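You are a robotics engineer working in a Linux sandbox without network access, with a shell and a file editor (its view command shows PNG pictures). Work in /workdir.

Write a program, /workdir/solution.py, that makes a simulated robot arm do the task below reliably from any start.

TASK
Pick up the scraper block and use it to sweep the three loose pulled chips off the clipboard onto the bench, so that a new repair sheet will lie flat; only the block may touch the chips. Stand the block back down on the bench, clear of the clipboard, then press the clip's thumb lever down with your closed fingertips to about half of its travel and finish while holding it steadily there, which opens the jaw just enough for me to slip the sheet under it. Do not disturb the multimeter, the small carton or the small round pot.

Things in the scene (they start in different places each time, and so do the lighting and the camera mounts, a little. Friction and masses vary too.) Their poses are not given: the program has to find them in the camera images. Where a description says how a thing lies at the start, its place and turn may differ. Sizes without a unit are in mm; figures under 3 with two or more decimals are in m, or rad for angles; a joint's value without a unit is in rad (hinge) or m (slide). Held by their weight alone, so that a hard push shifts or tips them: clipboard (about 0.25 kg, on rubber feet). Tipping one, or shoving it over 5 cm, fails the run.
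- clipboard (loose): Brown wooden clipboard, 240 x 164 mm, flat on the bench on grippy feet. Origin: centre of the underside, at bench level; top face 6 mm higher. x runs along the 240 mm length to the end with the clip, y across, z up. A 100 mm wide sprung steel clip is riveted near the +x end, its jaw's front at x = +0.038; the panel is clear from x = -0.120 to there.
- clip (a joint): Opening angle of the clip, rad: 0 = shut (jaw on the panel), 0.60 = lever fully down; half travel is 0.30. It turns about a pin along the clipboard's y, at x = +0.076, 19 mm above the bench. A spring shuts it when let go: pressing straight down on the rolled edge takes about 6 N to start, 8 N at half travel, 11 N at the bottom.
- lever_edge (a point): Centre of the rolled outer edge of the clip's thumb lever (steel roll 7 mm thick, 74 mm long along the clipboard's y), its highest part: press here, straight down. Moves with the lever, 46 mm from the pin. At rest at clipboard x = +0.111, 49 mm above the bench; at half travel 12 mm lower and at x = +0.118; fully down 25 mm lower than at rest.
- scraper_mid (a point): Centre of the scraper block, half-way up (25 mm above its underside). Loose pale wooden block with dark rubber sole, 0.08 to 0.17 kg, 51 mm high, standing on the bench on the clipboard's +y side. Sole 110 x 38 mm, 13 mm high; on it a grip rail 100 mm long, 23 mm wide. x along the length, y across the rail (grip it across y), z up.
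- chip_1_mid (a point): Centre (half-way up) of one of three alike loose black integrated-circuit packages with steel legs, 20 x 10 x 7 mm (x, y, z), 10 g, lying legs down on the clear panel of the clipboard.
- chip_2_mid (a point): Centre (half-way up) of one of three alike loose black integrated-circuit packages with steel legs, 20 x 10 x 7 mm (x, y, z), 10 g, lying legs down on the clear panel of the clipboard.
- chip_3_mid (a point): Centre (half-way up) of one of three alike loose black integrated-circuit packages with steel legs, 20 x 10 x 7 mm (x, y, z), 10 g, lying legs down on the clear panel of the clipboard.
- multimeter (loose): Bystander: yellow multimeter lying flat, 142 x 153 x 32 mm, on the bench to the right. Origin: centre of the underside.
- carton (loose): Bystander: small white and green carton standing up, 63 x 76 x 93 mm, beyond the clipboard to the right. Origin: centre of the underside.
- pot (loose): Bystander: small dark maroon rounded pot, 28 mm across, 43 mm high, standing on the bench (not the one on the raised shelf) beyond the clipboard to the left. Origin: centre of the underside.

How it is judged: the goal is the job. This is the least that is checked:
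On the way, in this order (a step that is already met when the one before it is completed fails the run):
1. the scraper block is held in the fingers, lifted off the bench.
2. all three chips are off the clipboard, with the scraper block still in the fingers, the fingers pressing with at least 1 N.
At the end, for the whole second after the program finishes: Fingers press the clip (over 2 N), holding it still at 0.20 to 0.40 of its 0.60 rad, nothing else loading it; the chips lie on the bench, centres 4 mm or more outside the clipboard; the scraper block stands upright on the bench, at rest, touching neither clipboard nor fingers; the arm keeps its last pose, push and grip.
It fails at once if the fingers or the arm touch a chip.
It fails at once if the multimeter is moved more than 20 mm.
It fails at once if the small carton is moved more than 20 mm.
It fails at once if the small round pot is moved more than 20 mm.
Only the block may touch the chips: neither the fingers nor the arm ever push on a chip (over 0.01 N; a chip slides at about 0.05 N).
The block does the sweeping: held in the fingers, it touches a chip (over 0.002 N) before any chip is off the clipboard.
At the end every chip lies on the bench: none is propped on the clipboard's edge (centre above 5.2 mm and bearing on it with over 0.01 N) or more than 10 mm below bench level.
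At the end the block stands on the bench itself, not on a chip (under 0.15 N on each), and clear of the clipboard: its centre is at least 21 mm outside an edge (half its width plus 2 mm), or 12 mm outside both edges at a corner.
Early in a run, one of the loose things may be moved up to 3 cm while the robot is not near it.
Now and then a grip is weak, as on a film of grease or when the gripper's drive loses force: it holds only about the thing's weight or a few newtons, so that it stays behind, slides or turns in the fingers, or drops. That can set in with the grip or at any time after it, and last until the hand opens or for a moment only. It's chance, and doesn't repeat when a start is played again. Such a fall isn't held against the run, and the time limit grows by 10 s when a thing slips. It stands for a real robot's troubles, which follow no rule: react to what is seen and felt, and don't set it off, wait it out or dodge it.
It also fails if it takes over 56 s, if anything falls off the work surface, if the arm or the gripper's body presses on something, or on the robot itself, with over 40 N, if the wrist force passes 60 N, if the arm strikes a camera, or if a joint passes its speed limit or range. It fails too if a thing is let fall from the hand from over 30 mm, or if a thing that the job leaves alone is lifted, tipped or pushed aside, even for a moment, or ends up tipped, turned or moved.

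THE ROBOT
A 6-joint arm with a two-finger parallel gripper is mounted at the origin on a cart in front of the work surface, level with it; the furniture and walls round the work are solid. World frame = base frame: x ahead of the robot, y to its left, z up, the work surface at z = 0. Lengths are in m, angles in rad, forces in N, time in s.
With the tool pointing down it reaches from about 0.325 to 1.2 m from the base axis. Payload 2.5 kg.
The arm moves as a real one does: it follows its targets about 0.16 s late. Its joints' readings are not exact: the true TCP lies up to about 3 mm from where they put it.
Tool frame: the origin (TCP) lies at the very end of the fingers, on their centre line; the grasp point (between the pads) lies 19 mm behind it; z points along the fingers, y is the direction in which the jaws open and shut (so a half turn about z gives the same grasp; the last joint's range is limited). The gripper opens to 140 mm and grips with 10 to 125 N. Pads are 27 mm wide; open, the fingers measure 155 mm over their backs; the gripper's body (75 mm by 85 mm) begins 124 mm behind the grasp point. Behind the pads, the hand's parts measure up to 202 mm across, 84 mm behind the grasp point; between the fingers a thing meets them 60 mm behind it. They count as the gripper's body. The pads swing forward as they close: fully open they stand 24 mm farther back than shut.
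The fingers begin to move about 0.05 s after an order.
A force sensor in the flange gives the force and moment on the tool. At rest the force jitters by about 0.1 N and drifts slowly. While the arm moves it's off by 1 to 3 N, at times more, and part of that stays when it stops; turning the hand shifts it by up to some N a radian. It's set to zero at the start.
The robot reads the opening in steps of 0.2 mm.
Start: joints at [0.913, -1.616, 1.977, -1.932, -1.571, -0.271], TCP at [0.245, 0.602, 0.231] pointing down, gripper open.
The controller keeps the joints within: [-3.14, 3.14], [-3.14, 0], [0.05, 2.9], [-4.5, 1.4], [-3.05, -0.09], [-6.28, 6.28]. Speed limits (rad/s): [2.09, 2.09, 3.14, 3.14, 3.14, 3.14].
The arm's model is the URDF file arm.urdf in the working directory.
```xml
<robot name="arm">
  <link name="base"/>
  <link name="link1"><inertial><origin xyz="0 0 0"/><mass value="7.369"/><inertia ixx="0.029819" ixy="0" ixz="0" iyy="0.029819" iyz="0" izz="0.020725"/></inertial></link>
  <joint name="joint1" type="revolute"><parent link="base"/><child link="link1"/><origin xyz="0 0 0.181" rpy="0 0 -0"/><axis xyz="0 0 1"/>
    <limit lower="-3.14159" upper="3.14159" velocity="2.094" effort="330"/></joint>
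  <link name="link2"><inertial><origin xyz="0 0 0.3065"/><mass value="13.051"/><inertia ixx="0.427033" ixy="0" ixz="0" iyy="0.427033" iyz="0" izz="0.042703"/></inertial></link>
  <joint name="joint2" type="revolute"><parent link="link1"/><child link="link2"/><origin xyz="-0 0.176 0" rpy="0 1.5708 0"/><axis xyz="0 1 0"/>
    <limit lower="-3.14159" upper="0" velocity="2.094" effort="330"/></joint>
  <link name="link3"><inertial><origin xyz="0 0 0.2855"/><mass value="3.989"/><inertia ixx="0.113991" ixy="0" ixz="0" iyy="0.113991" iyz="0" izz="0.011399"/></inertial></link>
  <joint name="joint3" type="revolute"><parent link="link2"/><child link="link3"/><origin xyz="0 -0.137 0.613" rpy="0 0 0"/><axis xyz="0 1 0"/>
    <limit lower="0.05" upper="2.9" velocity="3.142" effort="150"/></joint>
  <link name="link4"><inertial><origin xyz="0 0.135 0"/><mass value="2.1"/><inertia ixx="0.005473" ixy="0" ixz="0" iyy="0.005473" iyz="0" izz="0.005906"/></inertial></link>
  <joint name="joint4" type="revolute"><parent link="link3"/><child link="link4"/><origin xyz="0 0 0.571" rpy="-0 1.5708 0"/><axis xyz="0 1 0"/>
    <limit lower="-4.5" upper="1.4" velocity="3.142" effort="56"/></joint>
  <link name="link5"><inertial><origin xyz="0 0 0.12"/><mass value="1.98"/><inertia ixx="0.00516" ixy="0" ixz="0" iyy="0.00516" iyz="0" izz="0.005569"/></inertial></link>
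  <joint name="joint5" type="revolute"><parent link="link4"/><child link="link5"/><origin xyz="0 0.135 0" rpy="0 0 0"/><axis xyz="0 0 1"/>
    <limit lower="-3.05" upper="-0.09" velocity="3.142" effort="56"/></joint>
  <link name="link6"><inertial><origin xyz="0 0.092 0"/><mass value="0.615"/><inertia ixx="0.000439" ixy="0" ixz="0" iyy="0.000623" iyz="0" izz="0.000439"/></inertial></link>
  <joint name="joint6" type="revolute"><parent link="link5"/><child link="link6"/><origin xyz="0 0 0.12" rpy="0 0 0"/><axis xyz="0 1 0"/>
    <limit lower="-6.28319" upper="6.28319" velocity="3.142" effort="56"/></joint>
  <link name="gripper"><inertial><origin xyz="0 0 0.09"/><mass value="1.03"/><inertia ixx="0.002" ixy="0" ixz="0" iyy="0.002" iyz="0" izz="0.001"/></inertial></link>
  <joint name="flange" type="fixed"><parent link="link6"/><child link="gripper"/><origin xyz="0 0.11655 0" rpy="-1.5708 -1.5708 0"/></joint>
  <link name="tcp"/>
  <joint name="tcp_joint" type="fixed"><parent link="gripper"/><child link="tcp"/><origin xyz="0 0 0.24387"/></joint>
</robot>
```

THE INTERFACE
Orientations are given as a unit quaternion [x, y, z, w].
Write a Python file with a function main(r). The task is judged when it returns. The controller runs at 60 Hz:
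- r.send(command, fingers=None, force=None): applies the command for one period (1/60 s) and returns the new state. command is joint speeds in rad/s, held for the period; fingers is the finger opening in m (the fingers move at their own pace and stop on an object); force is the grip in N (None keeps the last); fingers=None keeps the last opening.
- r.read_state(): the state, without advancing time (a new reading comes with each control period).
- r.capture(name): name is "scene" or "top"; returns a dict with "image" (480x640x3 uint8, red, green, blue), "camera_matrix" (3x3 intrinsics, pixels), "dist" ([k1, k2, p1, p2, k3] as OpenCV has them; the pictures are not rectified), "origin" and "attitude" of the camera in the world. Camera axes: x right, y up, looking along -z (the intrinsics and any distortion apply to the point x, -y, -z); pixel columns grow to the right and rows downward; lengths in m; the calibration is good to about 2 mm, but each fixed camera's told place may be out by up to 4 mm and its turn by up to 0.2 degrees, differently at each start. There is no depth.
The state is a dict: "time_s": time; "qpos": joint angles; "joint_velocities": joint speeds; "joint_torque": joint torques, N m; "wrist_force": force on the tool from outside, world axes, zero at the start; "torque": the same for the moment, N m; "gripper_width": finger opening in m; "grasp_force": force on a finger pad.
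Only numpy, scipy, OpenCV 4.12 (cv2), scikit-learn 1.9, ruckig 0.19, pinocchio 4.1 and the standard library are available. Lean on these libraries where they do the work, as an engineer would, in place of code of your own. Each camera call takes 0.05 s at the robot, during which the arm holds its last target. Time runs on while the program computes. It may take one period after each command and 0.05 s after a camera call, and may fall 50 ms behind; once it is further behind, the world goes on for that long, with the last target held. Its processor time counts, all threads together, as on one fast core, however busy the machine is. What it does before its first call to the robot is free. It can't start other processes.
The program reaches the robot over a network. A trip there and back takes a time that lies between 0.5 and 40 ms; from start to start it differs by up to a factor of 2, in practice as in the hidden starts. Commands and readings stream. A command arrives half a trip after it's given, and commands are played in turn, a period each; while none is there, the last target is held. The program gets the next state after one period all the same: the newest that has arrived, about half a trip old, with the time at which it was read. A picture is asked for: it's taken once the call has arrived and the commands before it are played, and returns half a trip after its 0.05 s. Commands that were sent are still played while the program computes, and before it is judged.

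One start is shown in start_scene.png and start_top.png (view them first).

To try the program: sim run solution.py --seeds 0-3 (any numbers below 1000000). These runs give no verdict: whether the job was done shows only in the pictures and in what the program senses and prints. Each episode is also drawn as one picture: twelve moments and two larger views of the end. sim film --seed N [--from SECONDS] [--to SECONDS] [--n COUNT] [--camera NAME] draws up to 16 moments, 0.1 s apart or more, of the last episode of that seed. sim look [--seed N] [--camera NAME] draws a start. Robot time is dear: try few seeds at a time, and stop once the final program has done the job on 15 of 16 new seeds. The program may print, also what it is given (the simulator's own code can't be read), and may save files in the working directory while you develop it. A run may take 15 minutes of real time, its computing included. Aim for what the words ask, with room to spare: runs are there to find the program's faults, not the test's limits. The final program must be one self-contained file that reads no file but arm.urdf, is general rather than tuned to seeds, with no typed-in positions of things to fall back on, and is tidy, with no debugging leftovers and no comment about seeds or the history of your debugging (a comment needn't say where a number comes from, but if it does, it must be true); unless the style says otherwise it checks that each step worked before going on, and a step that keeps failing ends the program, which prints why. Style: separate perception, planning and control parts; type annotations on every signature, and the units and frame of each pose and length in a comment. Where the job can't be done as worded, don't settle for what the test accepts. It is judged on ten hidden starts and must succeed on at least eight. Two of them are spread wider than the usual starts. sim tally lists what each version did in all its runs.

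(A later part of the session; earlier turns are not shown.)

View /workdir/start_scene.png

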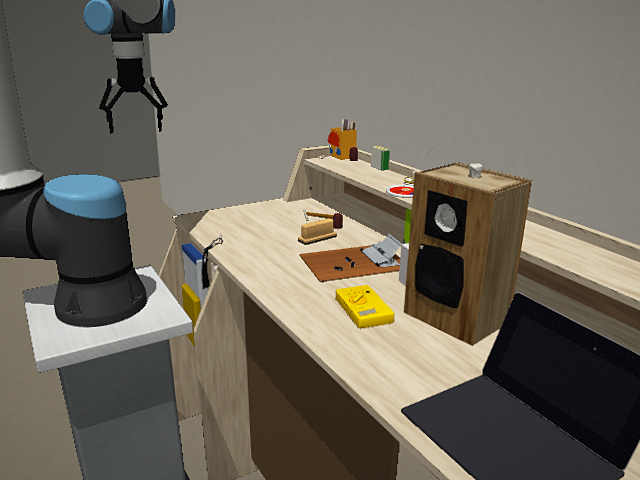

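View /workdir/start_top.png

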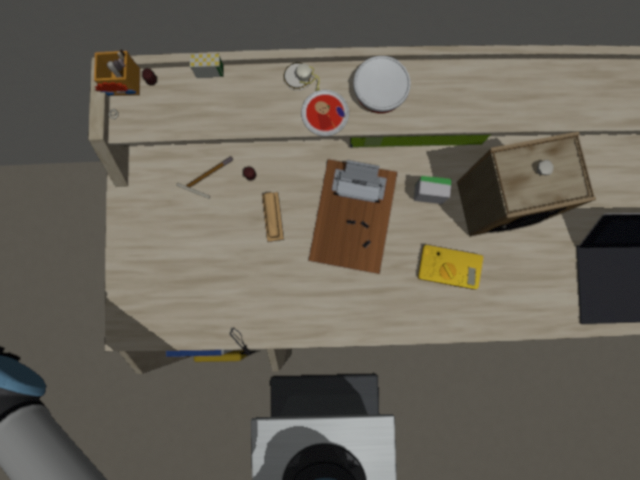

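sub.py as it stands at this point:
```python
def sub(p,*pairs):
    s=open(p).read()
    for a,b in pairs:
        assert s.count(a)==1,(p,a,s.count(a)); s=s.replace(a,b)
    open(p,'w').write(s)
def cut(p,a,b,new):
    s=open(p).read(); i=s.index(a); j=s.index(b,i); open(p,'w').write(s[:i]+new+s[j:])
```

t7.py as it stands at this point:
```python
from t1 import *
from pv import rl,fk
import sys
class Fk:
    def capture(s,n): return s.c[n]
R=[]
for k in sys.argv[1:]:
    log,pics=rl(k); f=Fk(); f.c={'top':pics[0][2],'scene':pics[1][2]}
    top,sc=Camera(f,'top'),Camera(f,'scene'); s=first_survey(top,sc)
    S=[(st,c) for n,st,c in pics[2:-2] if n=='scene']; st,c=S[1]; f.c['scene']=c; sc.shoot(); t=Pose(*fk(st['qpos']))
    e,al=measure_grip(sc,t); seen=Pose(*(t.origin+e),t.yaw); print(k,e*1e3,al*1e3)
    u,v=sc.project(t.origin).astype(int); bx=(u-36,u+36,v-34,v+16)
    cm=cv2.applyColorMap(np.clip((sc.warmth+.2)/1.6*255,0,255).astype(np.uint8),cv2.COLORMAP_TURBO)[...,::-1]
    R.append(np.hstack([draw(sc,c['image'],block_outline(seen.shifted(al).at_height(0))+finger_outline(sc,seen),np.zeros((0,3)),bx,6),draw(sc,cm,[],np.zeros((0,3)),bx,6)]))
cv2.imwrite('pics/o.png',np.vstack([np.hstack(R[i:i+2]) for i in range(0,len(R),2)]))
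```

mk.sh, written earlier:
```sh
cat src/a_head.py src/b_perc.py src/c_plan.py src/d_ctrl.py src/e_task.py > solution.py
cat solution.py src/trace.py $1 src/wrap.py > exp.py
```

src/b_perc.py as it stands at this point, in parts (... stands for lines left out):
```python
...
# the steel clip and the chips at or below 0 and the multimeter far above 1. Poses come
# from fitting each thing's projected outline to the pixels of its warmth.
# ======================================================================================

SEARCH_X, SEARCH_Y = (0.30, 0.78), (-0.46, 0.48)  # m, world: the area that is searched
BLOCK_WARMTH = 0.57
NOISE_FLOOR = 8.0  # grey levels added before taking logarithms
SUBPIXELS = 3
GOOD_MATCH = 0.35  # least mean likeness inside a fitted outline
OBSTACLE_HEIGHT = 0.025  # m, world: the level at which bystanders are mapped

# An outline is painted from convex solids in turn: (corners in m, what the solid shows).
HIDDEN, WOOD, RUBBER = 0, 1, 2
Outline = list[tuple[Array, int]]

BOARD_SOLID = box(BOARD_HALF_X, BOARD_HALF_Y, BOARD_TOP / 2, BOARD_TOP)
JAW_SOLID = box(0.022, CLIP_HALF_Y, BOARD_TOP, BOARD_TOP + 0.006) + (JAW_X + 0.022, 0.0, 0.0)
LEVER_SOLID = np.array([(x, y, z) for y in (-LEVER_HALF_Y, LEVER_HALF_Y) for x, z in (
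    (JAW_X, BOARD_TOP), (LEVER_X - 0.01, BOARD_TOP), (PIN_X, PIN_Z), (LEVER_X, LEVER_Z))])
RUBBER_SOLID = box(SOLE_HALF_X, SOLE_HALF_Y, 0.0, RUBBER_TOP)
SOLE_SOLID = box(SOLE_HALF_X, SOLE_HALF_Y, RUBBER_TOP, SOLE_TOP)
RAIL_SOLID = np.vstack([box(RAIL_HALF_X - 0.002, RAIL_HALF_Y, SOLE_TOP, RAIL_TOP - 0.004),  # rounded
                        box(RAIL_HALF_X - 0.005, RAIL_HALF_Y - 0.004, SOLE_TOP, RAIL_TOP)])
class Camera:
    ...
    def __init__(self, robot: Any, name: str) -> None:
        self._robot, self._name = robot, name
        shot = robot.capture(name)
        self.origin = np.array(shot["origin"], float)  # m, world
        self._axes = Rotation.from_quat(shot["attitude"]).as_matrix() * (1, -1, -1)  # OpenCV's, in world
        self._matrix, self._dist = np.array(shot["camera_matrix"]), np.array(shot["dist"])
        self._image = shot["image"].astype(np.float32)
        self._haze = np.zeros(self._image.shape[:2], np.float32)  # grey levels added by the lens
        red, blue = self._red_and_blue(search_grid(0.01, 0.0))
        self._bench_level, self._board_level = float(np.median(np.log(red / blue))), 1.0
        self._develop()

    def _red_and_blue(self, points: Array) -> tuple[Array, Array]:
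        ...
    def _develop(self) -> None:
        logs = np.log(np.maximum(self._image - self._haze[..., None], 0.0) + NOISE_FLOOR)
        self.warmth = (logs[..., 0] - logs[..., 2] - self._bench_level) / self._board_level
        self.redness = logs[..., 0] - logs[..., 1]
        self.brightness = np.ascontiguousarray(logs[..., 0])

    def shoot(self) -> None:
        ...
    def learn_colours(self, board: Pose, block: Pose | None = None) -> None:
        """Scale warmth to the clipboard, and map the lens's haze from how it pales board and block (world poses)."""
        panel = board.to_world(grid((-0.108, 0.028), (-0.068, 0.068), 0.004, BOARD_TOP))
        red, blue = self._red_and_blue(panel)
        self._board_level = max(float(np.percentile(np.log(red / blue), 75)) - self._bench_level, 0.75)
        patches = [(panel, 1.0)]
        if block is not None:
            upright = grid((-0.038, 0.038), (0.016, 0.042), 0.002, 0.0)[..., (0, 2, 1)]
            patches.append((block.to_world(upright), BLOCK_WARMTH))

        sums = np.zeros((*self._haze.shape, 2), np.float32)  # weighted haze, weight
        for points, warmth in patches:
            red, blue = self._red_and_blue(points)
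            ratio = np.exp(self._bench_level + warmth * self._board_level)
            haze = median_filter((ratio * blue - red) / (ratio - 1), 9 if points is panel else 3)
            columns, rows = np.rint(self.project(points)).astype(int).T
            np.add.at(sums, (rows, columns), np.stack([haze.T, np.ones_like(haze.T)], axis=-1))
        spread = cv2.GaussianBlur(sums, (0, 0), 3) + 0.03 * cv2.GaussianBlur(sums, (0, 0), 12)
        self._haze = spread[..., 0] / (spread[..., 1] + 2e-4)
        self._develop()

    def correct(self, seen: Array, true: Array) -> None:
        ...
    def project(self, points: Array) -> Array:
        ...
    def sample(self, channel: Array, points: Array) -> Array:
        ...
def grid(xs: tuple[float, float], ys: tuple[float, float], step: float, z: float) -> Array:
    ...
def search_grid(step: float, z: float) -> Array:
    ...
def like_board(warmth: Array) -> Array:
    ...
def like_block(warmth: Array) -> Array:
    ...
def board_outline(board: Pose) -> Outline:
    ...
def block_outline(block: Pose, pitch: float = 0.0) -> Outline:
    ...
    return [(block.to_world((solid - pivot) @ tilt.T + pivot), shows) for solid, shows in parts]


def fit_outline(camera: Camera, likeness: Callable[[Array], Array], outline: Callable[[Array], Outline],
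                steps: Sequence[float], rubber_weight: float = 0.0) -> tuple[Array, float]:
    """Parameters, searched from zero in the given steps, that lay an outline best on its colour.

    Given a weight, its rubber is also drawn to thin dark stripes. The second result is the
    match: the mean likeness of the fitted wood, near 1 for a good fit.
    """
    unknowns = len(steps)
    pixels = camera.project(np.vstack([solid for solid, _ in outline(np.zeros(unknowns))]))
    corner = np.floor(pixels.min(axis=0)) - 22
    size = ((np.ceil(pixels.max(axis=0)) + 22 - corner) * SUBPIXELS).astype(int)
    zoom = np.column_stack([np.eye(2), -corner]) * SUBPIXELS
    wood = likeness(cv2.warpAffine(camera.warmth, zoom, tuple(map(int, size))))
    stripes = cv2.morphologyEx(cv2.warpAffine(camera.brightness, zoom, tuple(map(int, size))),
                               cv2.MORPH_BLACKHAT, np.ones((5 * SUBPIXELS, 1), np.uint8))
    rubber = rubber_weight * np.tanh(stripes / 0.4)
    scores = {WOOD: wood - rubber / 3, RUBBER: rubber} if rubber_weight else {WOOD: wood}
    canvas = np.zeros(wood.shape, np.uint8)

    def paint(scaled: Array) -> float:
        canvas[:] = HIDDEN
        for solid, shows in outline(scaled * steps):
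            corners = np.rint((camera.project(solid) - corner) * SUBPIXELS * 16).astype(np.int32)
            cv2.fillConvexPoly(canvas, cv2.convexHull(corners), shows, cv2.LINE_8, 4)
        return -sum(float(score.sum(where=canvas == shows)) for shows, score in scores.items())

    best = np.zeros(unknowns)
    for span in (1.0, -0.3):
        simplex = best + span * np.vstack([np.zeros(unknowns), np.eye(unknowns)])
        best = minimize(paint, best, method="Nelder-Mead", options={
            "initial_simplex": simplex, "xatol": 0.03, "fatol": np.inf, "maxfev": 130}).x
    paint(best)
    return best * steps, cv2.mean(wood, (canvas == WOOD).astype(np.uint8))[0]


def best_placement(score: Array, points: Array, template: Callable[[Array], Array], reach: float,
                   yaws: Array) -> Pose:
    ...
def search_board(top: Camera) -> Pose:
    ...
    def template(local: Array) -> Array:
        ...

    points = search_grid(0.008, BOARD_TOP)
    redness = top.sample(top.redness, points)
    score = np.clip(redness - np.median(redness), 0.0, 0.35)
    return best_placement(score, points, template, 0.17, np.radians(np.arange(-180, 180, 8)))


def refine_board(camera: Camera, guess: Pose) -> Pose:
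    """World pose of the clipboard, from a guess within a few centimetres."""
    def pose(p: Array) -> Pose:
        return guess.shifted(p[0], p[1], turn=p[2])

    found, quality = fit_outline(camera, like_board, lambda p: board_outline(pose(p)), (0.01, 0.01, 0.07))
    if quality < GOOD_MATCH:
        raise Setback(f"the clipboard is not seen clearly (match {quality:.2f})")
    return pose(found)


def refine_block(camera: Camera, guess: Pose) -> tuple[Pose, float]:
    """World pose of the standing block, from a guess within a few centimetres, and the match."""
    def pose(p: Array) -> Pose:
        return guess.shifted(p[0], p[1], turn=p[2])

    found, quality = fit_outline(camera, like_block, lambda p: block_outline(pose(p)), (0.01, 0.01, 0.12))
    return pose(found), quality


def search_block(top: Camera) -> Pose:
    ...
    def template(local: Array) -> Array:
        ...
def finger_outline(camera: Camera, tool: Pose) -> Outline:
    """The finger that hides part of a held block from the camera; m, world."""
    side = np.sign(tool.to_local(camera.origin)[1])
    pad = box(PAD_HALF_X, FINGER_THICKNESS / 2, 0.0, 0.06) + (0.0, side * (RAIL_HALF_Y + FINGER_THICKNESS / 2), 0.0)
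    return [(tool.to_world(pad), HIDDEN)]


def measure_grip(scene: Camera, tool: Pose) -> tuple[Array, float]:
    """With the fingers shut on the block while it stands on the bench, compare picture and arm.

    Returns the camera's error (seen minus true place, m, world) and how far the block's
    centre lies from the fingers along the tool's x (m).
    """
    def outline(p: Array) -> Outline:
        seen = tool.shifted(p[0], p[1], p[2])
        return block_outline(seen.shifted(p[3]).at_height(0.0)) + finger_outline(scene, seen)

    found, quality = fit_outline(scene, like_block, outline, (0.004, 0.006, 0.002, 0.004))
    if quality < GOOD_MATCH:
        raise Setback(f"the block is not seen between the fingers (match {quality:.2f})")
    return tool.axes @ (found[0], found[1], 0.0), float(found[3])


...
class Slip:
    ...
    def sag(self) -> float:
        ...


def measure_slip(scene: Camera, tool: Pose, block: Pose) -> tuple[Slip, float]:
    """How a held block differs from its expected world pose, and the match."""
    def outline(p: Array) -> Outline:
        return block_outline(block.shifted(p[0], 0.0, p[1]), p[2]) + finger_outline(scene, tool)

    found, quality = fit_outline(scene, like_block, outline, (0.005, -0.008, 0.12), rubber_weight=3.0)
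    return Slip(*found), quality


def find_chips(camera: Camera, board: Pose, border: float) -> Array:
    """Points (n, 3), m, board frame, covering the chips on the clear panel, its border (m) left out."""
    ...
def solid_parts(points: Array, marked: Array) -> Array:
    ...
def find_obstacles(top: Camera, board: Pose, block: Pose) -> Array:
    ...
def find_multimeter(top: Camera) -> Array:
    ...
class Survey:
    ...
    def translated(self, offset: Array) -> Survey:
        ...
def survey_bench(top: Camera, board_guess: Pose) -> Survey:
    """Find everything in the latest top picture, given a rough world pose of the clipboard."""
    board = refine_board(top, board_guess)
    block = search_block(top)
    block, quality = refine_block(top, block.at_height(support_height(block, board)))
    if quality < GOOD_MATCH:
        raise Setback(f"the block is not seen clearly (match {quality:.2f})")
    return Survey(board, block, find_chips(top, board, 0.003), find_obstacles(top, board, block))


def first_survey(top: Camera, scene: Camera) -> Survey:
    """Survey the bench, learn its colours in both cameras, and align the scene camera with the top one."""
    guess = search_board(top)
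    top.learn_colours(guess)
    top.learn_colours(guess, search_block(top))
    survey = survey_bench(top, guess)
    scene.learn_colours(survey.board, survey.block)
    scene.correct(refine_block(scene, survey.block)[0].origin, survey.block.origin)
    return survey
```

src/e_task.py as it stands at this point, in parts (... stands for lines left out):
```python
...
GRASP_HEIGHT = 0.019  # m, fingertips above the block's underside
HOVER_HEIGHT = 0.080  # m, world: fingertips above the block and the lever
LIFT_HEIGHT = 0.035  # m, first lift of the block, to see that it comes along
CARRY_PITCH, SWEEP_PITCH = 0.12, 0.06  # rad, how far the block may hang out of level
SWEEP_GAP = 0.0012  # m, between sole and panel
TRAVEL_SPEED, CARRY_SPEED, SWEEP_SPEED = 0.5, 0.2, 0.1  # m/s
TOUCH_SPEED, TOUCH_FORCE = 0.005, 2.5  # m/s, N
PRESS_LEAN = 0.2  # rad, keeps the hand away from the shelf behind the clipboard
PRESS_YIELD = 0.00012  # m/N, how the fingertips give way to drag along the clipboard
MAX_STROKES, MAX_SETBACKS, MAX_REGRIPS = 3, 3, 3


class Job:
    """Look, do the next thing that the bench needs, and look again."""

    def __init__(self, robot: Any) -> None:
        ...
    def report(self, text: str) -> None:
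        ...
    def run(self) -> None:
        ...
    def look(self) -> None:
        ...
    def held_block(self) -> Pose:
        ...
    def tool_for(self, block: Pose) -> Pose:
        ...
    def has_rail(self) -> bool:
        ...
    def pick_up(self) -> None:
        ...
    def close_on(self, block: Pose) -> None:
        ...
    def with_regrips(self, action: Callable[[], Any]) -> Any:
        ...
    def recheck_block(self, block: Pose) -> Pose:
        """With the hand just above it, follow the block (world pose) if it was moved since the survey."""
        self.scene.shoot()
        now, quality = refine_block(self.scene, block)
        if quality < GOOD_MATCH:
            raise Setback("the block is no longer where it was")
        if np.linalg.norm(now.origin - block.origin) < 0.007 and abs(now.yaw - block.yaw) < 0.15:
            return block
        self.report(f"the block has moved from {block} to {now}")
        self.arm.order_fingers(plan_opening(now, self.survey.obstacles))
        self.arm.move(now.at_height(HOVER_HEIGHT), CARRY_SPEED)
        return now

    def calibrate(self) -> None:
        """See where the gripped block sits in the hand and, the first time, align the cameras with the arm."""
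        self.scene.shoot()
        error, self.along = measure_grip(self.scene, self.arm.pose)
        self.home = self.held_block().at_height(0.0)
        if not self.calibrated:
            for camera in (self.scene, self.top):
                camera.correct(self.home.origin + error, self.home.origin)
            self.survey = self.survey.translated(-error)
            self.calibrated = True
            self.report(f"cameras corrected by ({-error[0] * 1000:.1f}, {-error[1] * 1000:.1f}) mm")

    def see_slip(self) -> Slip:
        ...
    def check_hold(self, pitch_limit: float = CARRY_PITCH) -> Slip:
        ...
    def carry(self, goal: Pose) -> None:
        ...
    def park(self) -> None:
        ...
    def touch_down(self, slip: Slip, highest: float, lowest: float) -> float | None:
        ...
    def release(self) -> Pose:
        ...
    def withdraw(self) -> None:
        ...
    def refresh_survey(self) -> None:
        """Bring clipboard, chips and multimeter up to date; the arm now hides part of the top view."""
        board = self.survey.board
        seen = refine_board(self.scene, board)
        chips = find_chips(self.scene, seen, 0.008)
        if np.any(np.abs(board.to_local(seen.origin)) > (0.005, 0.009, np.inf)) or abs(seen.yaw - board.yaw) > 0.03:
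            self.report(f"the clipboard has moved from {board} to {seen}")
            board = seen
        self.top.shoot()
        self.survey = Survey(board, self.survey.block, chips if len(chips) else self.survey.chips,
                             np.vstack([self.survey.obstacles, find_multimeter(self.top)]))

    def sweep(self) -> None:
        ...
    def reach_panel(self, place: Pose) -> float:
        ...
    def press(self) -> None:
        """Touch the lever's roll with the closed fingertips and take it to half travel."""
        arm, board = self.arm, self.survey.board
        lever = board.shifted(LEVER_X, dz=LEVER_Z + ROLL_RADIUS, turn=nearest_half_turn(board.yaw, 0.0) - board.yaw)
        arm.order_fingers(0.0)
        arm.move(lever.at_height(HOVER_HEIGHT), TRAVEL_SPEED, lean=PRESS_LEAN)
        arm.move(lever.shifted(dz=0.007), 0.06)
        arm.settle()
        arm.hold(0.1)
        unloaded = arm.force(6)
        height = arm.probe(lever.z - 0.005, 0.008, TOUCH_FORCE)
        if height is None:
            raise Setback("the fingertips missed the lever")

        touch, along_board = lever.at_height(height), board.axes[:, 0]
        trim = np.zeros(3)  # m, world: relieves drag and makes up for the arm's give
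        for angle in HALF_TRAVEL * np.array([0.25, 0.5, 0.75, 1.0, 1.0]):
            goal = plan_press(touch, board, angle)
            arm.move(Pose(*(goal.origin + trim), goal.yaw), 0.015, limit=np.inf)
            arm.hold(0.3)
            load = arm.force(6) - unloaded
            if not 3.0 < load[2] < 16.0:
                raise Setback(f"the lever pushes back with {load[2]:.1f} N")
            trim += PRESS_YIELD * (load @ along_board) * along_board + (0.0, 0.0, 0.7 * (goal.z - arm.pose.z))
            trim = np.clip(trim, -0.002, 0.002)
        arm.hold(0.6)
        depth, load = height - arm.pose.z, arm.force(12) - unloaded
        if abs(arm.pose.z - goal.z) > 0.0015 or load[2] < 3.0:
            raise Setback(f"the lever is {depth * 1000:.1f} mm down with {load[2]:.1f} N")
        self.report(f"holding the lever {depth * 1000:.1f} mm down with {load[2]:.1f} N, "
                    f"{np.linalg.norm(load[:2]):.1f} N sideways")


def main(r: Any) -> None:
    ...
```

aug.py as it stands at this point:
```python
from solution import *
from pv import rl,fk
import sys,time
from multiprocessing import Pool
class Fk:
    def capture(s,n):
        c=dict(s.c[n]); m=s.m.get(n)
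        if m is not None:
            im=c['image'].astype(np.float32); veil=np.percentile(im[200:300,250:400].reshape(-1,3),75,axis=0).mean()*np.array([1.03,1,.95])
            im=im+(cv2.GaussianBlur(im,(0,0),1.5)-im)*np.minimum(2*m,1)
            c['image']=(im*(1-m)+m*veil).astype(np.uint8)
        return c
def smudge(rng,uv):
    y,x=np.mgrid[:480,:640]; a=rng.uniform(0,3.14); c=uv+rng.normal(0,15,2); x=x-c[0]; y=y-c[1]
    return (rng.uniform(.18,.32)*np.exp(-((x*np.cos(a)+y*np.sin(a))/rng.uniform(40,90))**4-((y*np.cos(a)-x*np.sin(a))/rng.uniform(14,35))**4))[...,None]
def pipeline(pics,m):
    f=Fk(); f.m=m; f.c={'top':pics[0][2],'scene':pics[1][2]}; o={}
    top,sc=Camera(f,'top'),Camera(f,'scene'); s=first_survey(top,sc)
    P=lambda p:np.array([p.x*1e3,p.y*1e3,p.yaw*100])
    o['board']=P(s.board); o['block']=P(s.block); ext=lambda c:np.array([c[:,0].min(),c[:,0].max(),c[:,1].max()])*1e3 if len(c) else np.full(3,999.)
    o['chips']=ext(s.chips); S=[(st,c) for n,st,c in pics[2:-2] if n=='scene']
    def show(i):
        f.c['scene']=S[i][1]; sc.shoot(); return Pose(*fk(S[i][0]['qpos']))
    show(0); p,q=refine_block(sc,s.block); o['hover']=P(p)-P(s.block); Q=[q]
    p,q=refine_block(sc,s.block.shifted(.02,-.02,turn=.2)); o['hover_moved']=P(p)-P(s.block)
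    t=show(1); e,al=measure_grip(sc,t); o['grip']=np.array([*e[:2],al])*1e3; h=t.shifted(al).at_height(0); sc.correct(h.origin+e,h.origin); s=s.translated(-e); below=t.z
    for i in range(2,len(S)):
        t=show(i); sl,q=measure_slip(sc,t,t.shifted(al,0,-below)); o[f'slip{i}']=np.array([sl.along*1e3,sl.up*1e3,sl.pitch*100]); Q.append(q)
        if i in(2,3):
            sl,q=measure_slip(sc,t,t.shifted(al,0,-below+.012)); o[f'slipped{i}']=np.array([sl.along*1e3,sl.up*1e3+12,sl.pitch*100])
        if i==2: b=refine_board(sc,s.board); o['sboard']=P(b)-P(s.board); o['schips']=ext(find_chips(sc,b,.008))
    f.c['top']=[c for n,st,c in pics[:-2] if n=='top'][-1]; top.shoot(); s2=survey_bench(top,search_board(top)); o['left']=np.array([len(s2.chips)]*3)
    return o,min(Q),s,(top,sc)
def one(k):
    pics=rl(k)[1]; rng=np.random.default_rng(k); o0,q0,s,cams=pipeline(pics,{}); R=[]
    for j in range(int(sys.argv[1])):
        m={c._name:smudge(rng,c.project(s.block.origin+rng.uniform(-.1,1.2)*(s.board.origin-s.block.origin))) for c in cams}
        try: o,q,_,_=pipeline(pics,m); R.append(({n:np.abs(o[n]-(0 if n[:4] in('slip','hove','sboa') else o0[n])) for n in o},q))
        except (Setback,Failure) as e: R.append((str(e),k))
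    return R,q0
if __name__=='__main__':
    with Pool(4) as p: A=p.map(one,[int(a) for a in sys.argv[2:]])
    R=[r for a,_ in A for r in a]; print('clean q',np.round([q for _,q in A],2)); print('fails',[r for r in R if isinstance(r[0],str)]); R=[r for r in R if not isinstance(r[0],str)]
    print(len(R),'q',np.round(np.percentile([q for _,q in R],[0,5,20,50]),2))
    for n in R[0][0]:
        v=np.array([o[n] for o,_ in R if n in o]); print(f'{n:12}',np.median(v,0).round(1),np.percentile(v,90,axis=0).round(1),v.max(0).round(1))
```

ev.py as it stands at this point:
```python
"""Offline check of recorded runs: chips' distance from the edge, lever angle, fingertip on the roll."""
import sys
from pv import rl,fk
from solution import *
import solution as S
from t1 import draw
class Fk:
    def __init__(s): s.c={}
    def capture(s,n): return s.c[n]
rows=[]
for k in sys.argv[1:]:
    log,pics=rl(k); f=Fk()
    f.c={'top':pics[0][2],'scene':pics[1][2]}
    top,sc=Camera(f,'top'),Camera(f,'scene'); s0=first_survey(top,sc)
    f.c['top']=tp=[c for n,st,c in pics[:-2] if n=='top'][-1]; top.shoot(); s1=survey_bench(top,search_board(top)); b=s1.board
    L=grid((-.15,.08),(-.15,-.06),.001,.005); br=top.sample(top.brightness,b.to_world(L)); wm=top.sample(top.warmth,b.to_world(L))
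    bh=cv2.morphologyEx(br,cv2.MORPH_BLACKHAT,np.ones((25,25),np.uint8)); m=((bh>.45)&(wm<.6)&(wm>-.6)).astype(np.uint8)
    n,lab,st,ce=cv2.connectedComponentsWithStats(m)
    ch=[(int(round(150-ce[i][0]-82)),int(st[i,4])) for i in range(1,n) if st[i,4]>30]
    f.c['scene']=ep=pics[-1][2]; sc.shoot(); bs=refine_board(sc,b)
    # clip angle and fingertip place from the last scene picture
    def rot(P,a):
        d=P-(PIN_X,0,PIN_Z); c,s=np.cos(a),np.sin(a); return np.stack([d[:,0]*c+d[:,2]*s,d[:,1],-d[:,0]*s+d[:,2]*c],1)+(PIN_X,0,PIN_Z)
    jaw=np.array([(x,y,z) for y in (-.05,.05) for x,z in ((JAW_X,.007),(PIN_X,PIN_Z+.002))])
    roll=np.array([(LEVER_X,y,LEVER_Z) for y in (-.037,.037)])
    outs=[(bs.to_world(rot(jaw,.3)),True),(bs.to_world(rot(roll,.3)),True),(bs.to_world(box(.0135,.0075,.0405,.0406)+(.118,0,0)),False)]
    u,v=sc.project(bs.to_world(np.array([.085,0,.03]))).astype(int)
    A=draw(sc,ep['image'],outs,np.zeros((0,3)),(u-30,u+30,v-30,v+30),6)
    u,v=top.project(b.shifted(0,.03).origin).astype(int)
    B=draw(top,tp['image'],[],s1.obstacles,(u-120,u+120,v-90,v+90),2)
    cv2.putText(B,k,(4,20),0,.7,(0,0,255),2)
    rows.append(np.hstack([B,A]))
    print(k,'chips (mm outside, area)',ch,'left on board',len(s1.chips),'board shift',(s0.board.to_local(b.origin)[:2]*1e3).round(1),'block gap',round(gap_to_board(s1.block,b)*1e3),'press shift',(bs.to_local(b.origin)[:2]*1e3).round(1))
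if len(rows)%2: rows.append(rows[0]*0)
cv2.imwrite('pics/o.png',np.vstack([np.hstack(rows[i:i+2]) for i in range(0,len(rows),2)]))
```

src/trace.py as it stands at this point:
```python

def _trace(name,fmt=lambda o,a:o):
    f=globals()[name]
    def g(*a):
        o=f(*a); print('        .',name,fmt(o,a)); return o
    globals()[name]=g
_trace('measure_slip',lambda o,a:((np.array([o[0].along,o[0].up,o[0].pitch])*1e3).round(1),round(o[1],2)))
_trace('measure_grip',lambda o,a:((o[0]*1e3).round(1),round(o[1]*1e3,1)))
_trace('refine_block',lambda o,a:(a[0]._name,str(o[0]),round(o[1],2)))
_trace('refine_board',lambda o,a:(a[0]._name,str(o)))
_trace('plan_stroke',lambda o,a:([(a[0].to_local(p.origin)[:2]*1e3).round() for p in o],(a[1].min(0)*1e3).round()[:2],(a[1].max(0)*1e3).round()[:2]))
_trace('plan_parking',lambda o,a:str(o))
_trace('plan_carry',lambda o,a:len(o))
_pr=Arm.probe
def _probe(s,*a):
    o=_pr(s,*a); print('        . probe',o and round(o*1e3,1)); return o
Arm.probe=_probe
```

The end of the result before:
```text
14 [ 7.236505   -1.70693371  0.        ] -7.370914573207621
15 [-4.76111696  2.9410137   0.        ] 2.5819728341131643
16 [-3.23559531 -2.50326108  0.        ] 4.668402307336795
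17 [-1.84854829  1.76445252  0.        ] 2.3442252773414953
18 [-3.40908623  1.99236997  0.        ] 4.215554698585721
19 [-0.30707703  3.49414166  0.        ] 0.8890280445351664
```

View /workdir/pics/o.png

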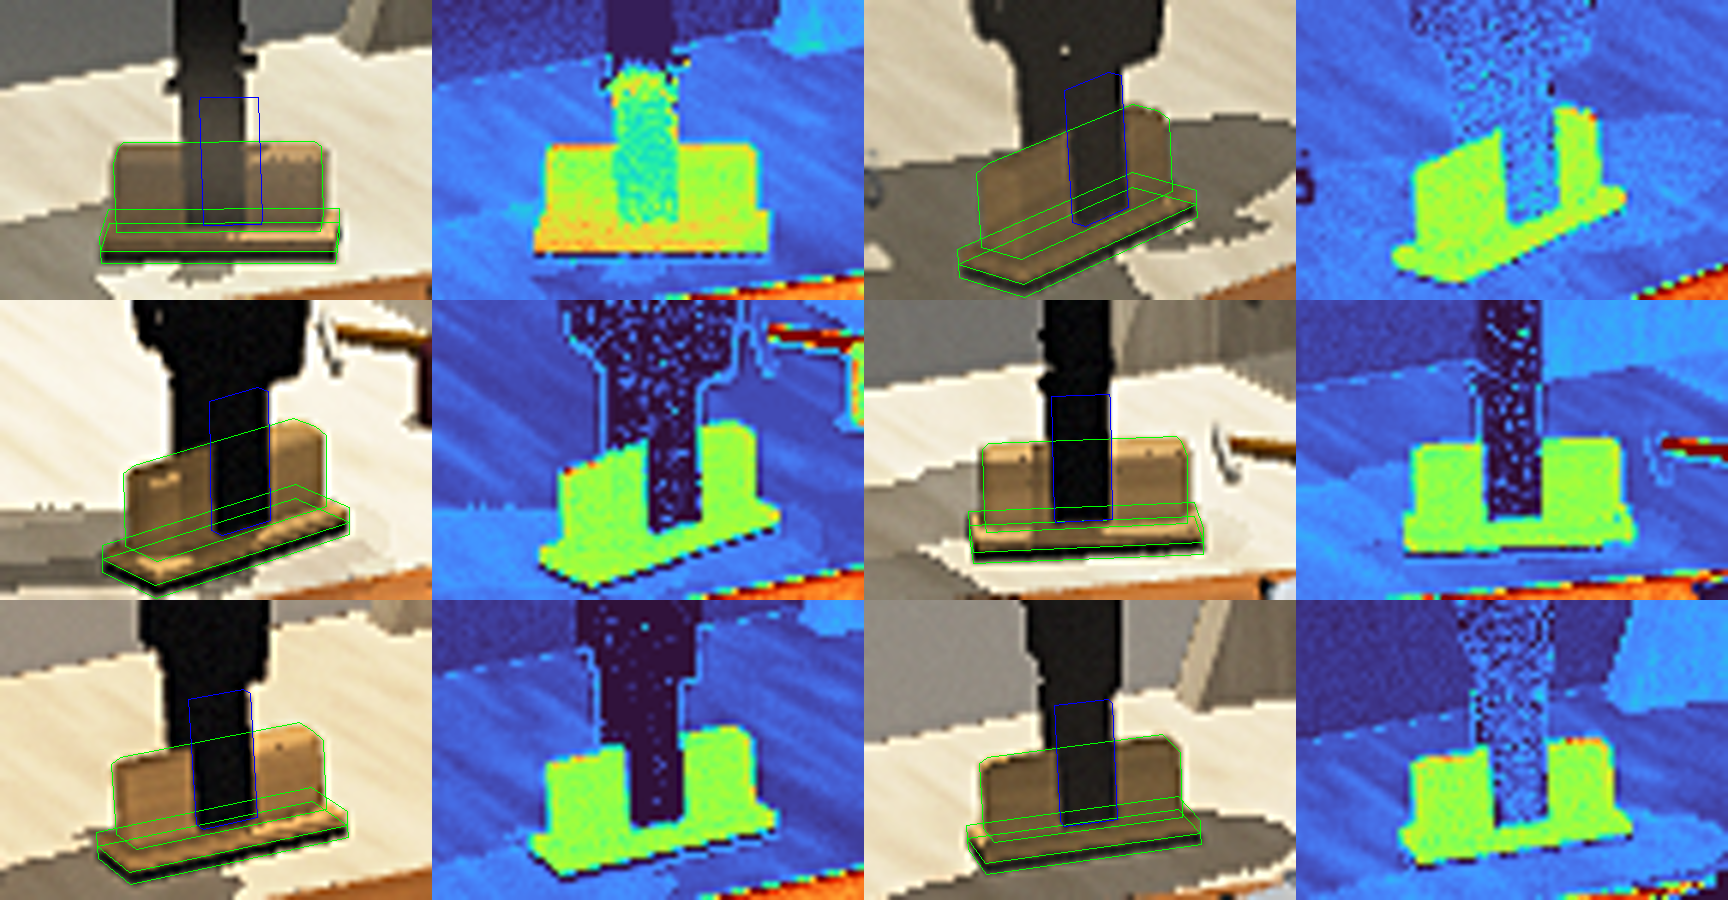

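```bash
cd /workdir; python - <<'E'
from sub import *
P='src/b_perc.py'
sub(P,("HIDDEN, WOOD, RUBBER = 0, 1, 2","HIDDEN, WOOD, RUBBER, FINGER = range(4)"),
("""np.float32)  # grey levels added by the lens
""","""np.float32)  # share of the bench's colour that smudges add
        self._bench_colour = np.median(self.sample(self._image, search_grid(0.01, 0.0)), axis=(0, 1))
"""),
("""        red, blue = self._red_and_blue(search_grid(0.01, 0.0))
        self._bench_level, self._board_level = float(np.median(np.log(red / blue))), 1.0
""","""        self._bench_level = float(np.log((self._bench_colour[0] + NOISE_FLOOR) / (self._bench_colour[2] + NOISE_FLOOR)))
        self._board_level = 1.0
"""),
("self._image - self._haze[..., None]","self._image - self._haze[..., None] * self._bench_colour"),
("            haze = median_filter((ratio * blue - red) / (ratio - 1), 9 if points is panel else 3)\n",
 "            haze = (ratio * blue - red) / (ratio * self._bench_colour[2] - self._bench_colour[0])\n            haze = median_filter(haze, 9 if points is panel else 3)\n"),
("steps: Sequence[float], rubber_weight: float = 0.0)","steps: Sequence[float], dark_parts: Sequence[int] = ())"),
("""    Given a weight, its rubber is also drawn to thin dark stripes. The second result is the
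    match: the mean likeness of the fitted wood, near 1 for a good fit.""","""    Its `dark_parts` (RUBBER, FINGER) are also drawn to dark stripes of their width. The second
    result is the match: the mean likeness of the fitted wood, near 1 for a good fit."""),
("""    stripes = cv2.morphologyEx(cv2.warpAffine(camera.brightness, zoom, tuple(map(int, size))),
                               cv2.MORPH_BLACKHAT, np.ones((5 * SUBPIXELS, 1), np.uint8))
    rubber = rubber_weight * np.tanh(stripes / 0.4)
    scores = {WOOD: wood - rubber / 3, RUBBER: rubber} if rubber_weight else {WOOD: wood}
""","""    brightness = cv2.warpAffine(camera.brightness, zoom, tuple(map(int, size)))
    scores = {WOOD: wood}
    for part in dark_parts:
        darkness = cv2.morphologyEx(brightness, cv2.MORPH_BLACKHAT, np.ones(STRIPE_KERNELS[part], np.uint8))
        scores[part] = 3 * np.tanh(darkness / 0.6)
        scores[WOOD] = scores[WOOD] - scores[part] / 3
"""),
("rubber_weight=3.0","dark_parts=(RUBBER,)"),
("(0.004, 0.006, 0.002, 0.004))","(0.004, 0.006, 0.002, 0.004), dark_parts=(FINGER,))"),
("Outline = list[tuple[Array, int]]\n","Outline = list[tuple[Array, int]]\nSTRIPE_KERNELS = {RUBBER: (5 * SUBPIXELS, 1), FINGER: (1, 17 * SUBPIXELS)}  # rows, columns: just wider than each\n"),
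("""    pad = box(PAD_HALF_X, FINGER_THICKNESS / 2, 0.0, 0.06) + (0.0, side * (RAIL_HALF_Y + FINGER_THICKNESS / 2), 0.0)
    return [(tool.to_world(pad), HIDDEN)]""","""    pad = tool.shifted(dy=side * (RAIL_HALF_Y + FINGER_THICKNESS / 2))
    return [(pad.to_world(box(PAD_HALF_X, FINGER_THICKNESS / 2, 0.0, height)), shows)
            for height, shows in ((0.06, HIDDEN), (0.025, FINGER))]"""))
sub('src/e_task.py',("touch, along_board = lever.at_height(height), board.axes[:, 0]","touch = lever.at_height(height)"),
("PRESS_YIELD * (load @ along_board) * along_board + (0.0, 0.0, 0.7 * (goal.z - arm.pose.z))","np.append(PRESS_YIELD * load[:2], 0.7 * (goal.z - arm.pose.z))"),
("give way to drag along the clipboard","give way to sideways drag"))
sub('aug.py',(".mean()*np.array([1.03,1,.95])","; w=m.max()*1e4%1; veil=veil*w+(1-w)*cv2.GaussianBlur(im,(0,0),25)"))
E
sh mk.sh; export OMP_NUM_THREADS=1 OPENBLAS_NUM_THREADS=1; python t7.py 14 15 16 17 18 19; python aug.py 12 1 3 4 5 6 7 15 19
```

View /workdir/pics/o.png

```text
clean q [0.87 0.82 0.85 0.87 0.86 0.79 0.78 0.79]
fails []
96 q [0.05 0.37 0.6  0.78]
board        [0.1 0.2 0.2] [0.3 0.6 0.6] [0.8 1.1 0.8]
block        [0.1 0.1 0.2] [0.6 0.4 0.8] [0.9 1.  2.3]
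chips        [0. 0. 0.] [2. 0. 2.] [2. 2. 4.]
hover        [0.2 0.3 2.5] [0.5 0.9 4.8] [1.7 2.  7.3]
hover_moved  [0.3 0.3 2.2] [0.6 0.9 4.6] [1.5 1.9 5.6]
grip         [0.4 0.6 0.4] [1.1 1.5 1. ] [1.5 2.8 2. ]
slip2        [0.3 0.9 0.7] [1.3 1.4 1.5] [2.5 2.2 2.8]
slipped2     [0.4 1.1 0.6] [1.4 1.5 1.4] [3.  2.2 2.9]
sboard       [0.7 1.2 0.3] [1.4 3.  0.7] [2.5 4.4 1.3]
schips       [0.  1.9 2. ] [2. 2. 2.] [4. 4. 4.]
slip3        [0.5 0.4 0.4] [1.4 1.2 1.2] [2.8 1.6 2.6]
slipped3     [0.6 0.4 0.4] [1.5 1.2 1.1] [3.2 1.4 2.2]
slip4        [0.7 0.4 0.4] [1.9 1.1 0.9] [3.5 2.  1.3]
slip5        [0.3 0.6 0.6] [3.2 1.5 1.4] [5.5 2.1 2.1]
left         [0. 0. 0.] [0. 0. 0.] [0 0 0]
Traceback (most recent call last):
  File "/workdir/t7.py", line 11, in <module>
    e,al=measure_grip(sc,t); seen=Pose(*(t.origin+e),t.yaw); print(k,e*1e3,al*1e3)
         ~~~~~~~~~~~~^^^^^^
  File "/workdir/solution.py", line 379, in measure_grip
    raise Setback(f"the block is not seen between the fingers (match {quality:.2f})")
solution.Setback: the block is not seen between the fingers (match 0.29)
```

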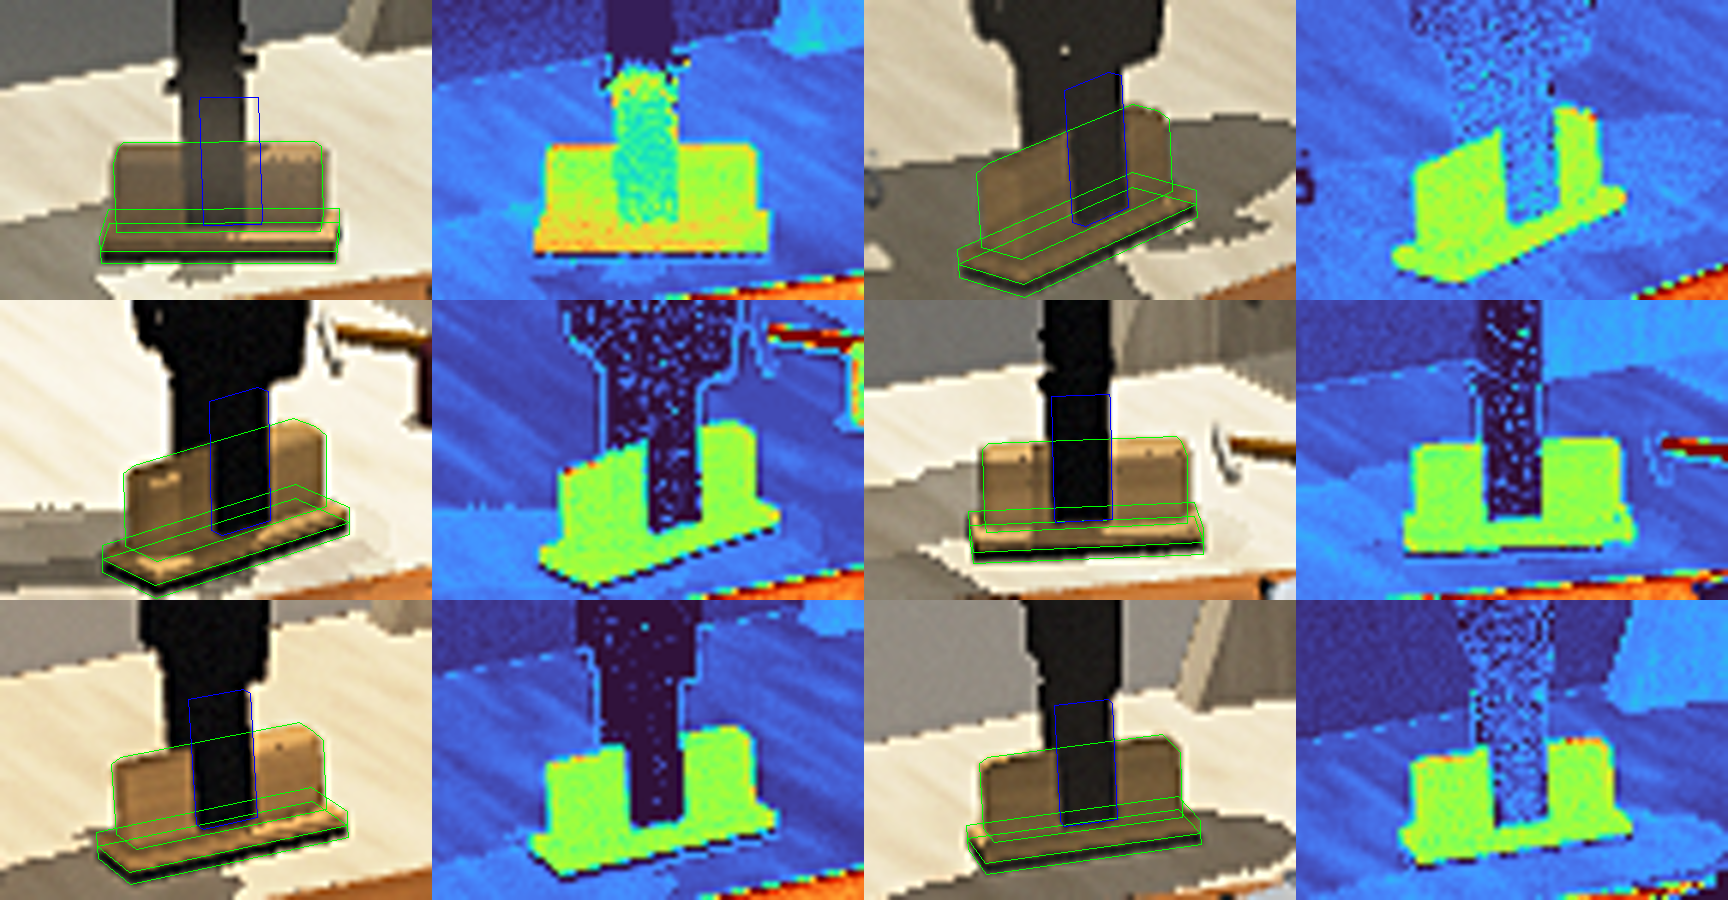

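```bash
cd /workdir; python - <<'E'
from sub import *
P='src/b_perc.py'
sub(P,("        self._haze = spread[..., 0]","        self._haze = HAZE_REMOVED * spread[..., 0]"),
("SUBPIXELS = 3\n","HAZE_REMOVED = 0.75  # share taken off: the haze thins when the arm shades the bench\nSUBPIXELS = 3\n"),
("GOOD_MATCH = 0.35","GOOD_MATCH = 0.2"),
("(0.016, 0.042), 0.002","(0.010, 0.042), 0.002"),
("def measure_grip(scene: Camera, tool: Pose) -> tuple[Array, float]:","def measure_grip(scene: Camera, tool: Pose) -> tuple[Array, float] | None:"),
("along the tool's x (m).\n","along the tool's x (m); None if it cannot be made out.\n"),
("""    if quality < GOOD_MATCH:
        raise Setback(f"the block is not seen between the fingers (match {quality:.2f})")
    return tool.axes @ (found[0], found[1], 0.0), float(found[3])""","""    return (tool.axes @ (found[0], found[1], 0.0), float(found[3])) if quality >= GOOD_MATCH else None"""),
("""    if quality < GOOD_MATCH:
        raise Setback(f"the clipboard is not seen clearly (match {quality:.2f})")
    return pose(found)
""","    return pose(found), quality\n"),
("def refine_board(camera: Camera, guess: Pose) -> Pose:\n    \"\"\"World pose of the clipboard, from a guess within a few centimetres.","def refine_board(camera: Camera, guess: Pose) -> tuple[Pose, float]:\n    \"\"\"World pose of the clipboard, from a guess within a few centimetres, and the match."),
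("    board = refine_board(top, board_guess)\n","""    board, quality = refine_board(top, board_guess)
    if quality < GOOD_MATCH:
        raise Setback(f"the clipboard is not seen clearly (match {quality:.2f})")
"""),
("    scene.correct(refine_block(scene, survey.block)[0].origin, survey.block.origin)\n","""    seen, quality = refine_block(scene, survey.block)
    if quality >= GOOD_MATCH and np.linalg.norm(seen.origin - survey.block.origin) < 0.025:
        scene.correct(seen.origin, survey.block.origin)
"""))
T='src/e_task.py'
sub(T,("""        if quality < GOOD_MATCH:
            raise Setback("the block is no longer where it was")
        if np.linalg.norm(now.origin - block.origin) < 0.007 and abs(now.yaw - block.yaw) < 0.15:
            return block
""","""        moved = np.linalg.norm(now.origin - block.origin) > 0.007 or abs(now.yaw - block.yaw) > 0.15
        if quality < GOOD_MATCH or not moved:
            return block
"""),
("        error, self.along = measure_grip(self.scene, self.arm.pose)\n","""        measured = measure_grip(self.scene, self.arm.pose)
        if measured is None:
            self.report("the grip cannot be made out; the cameras stay as they are")
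            return
        error, self.along = measured
"""),
("""        seen = refine_board(self.scene, board)
        chips""","""        seen, quality = refine_board(self.scene, board)
        if quality < GOOD_MATCH:
            return
        chips"""))
sub('aug.py',("b=refine_board(sc,s.board);","b=refine_board(sc,s.board)[0];"))
sub('ev.py',("bs=refine_board(sc,b)","bs=refine_board(sc,b)[0]"))
sub('src/trace.py',("(a[0]._name,str(o)))","(a[0]._name,str(o[0]),round(o[1],2)))"),("lambda o,a:((o[0]*1e3).round(1),round(o[1]*1e3,1))","lambda o,a:o and ((o[0]*1e3).round(1),round(o[1]*1e3,1))"))
E
sh mk.sh; export OMP_NUM_THREADS=1 OPENBLAS_NUM_THREADS=1; python t7.py 14 15 16 17 18 19; python aug.py 12 1 3 4 5 6 7 15 19;  python aug.py 1 14 16 17 18 | head -1
```

View /workdir/pics/o.png

```text
14 [-0.79995446  1.10745354  0.        ] 0.8551953237624157
15 [-2.58214782  4.69636974  0.        ] 1.7238353438654939
16 [-3.1411783  -2.10177629  0.        ] 5.4018433647215724
17 [-2.06052554  2.39769952  0.        ] 3.61780378563311
18 [-3.48601458  3.00406223  0.        ] 4.893754874474722
19 [0.23671558 4.57592659 0.        ] 1.292437461084138
clean q [0.87 0.83 0.86 0.87 0.86 0.7  0.81 0.82]
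fails []
96 q [0.46 0.56 0.69 0.81]
board        [0.1 0.2 0.2] [0.4 0.6 0.7] [0.8 1.  1.5]
block        [0.1 0.1 0.1] [0.6 0.3 0.9] [0.9 1.  1.6]
chips        [0. 0. 0.] [2. 0. 2.] [2. 2. 2.]
hover        [0.2 0.3 2.9] [0.6 1.  5.7] [1.3 2.  7.5]
hover_moved  [0.3 0.4 2.6] [0.6 1.  5.9] [1.  1.5 7.8]
grip         [0.4 0.7 0.4] [1.  1.7 1.4] [2.1 3.1 2. ]
slip2        [0.4 0.9 0.7] [1.3 1.5 2.2] [2.9 2.2 2.8]
slipped2     [0.4 1.  0.8] [1.4 1.6 1.5] [2.6 2.2 2.7]
sboard       [0.8 1.3 0.3] [1.6 2.8 0.8] [3.4 4.5 1.5]
schips       [0. 2. 2.] [2. 2. 2.] [2.1 4.  6. ]
slip3        [0.5 0.3 0.4] [1.2 1.  1.2] [3.5 1.5 1.9]
slipped3     [0.6 0.4 0.4] [1.2 1.1 1.2] [ 3.  25.3 23.9]
slip4        [0.7 0.4 0.3] [2.4 1.1 0.9] [3.9 1.9 1.3]
slip5        [0.5 0.5 0.8] [3.3 1.5 1.4] [5.9 2.2 2.7]
left         [0. 0. 0.] [0. 0. 0.] [0 0 0]
clean q [0.79 0.75 0.88 0.82]
```

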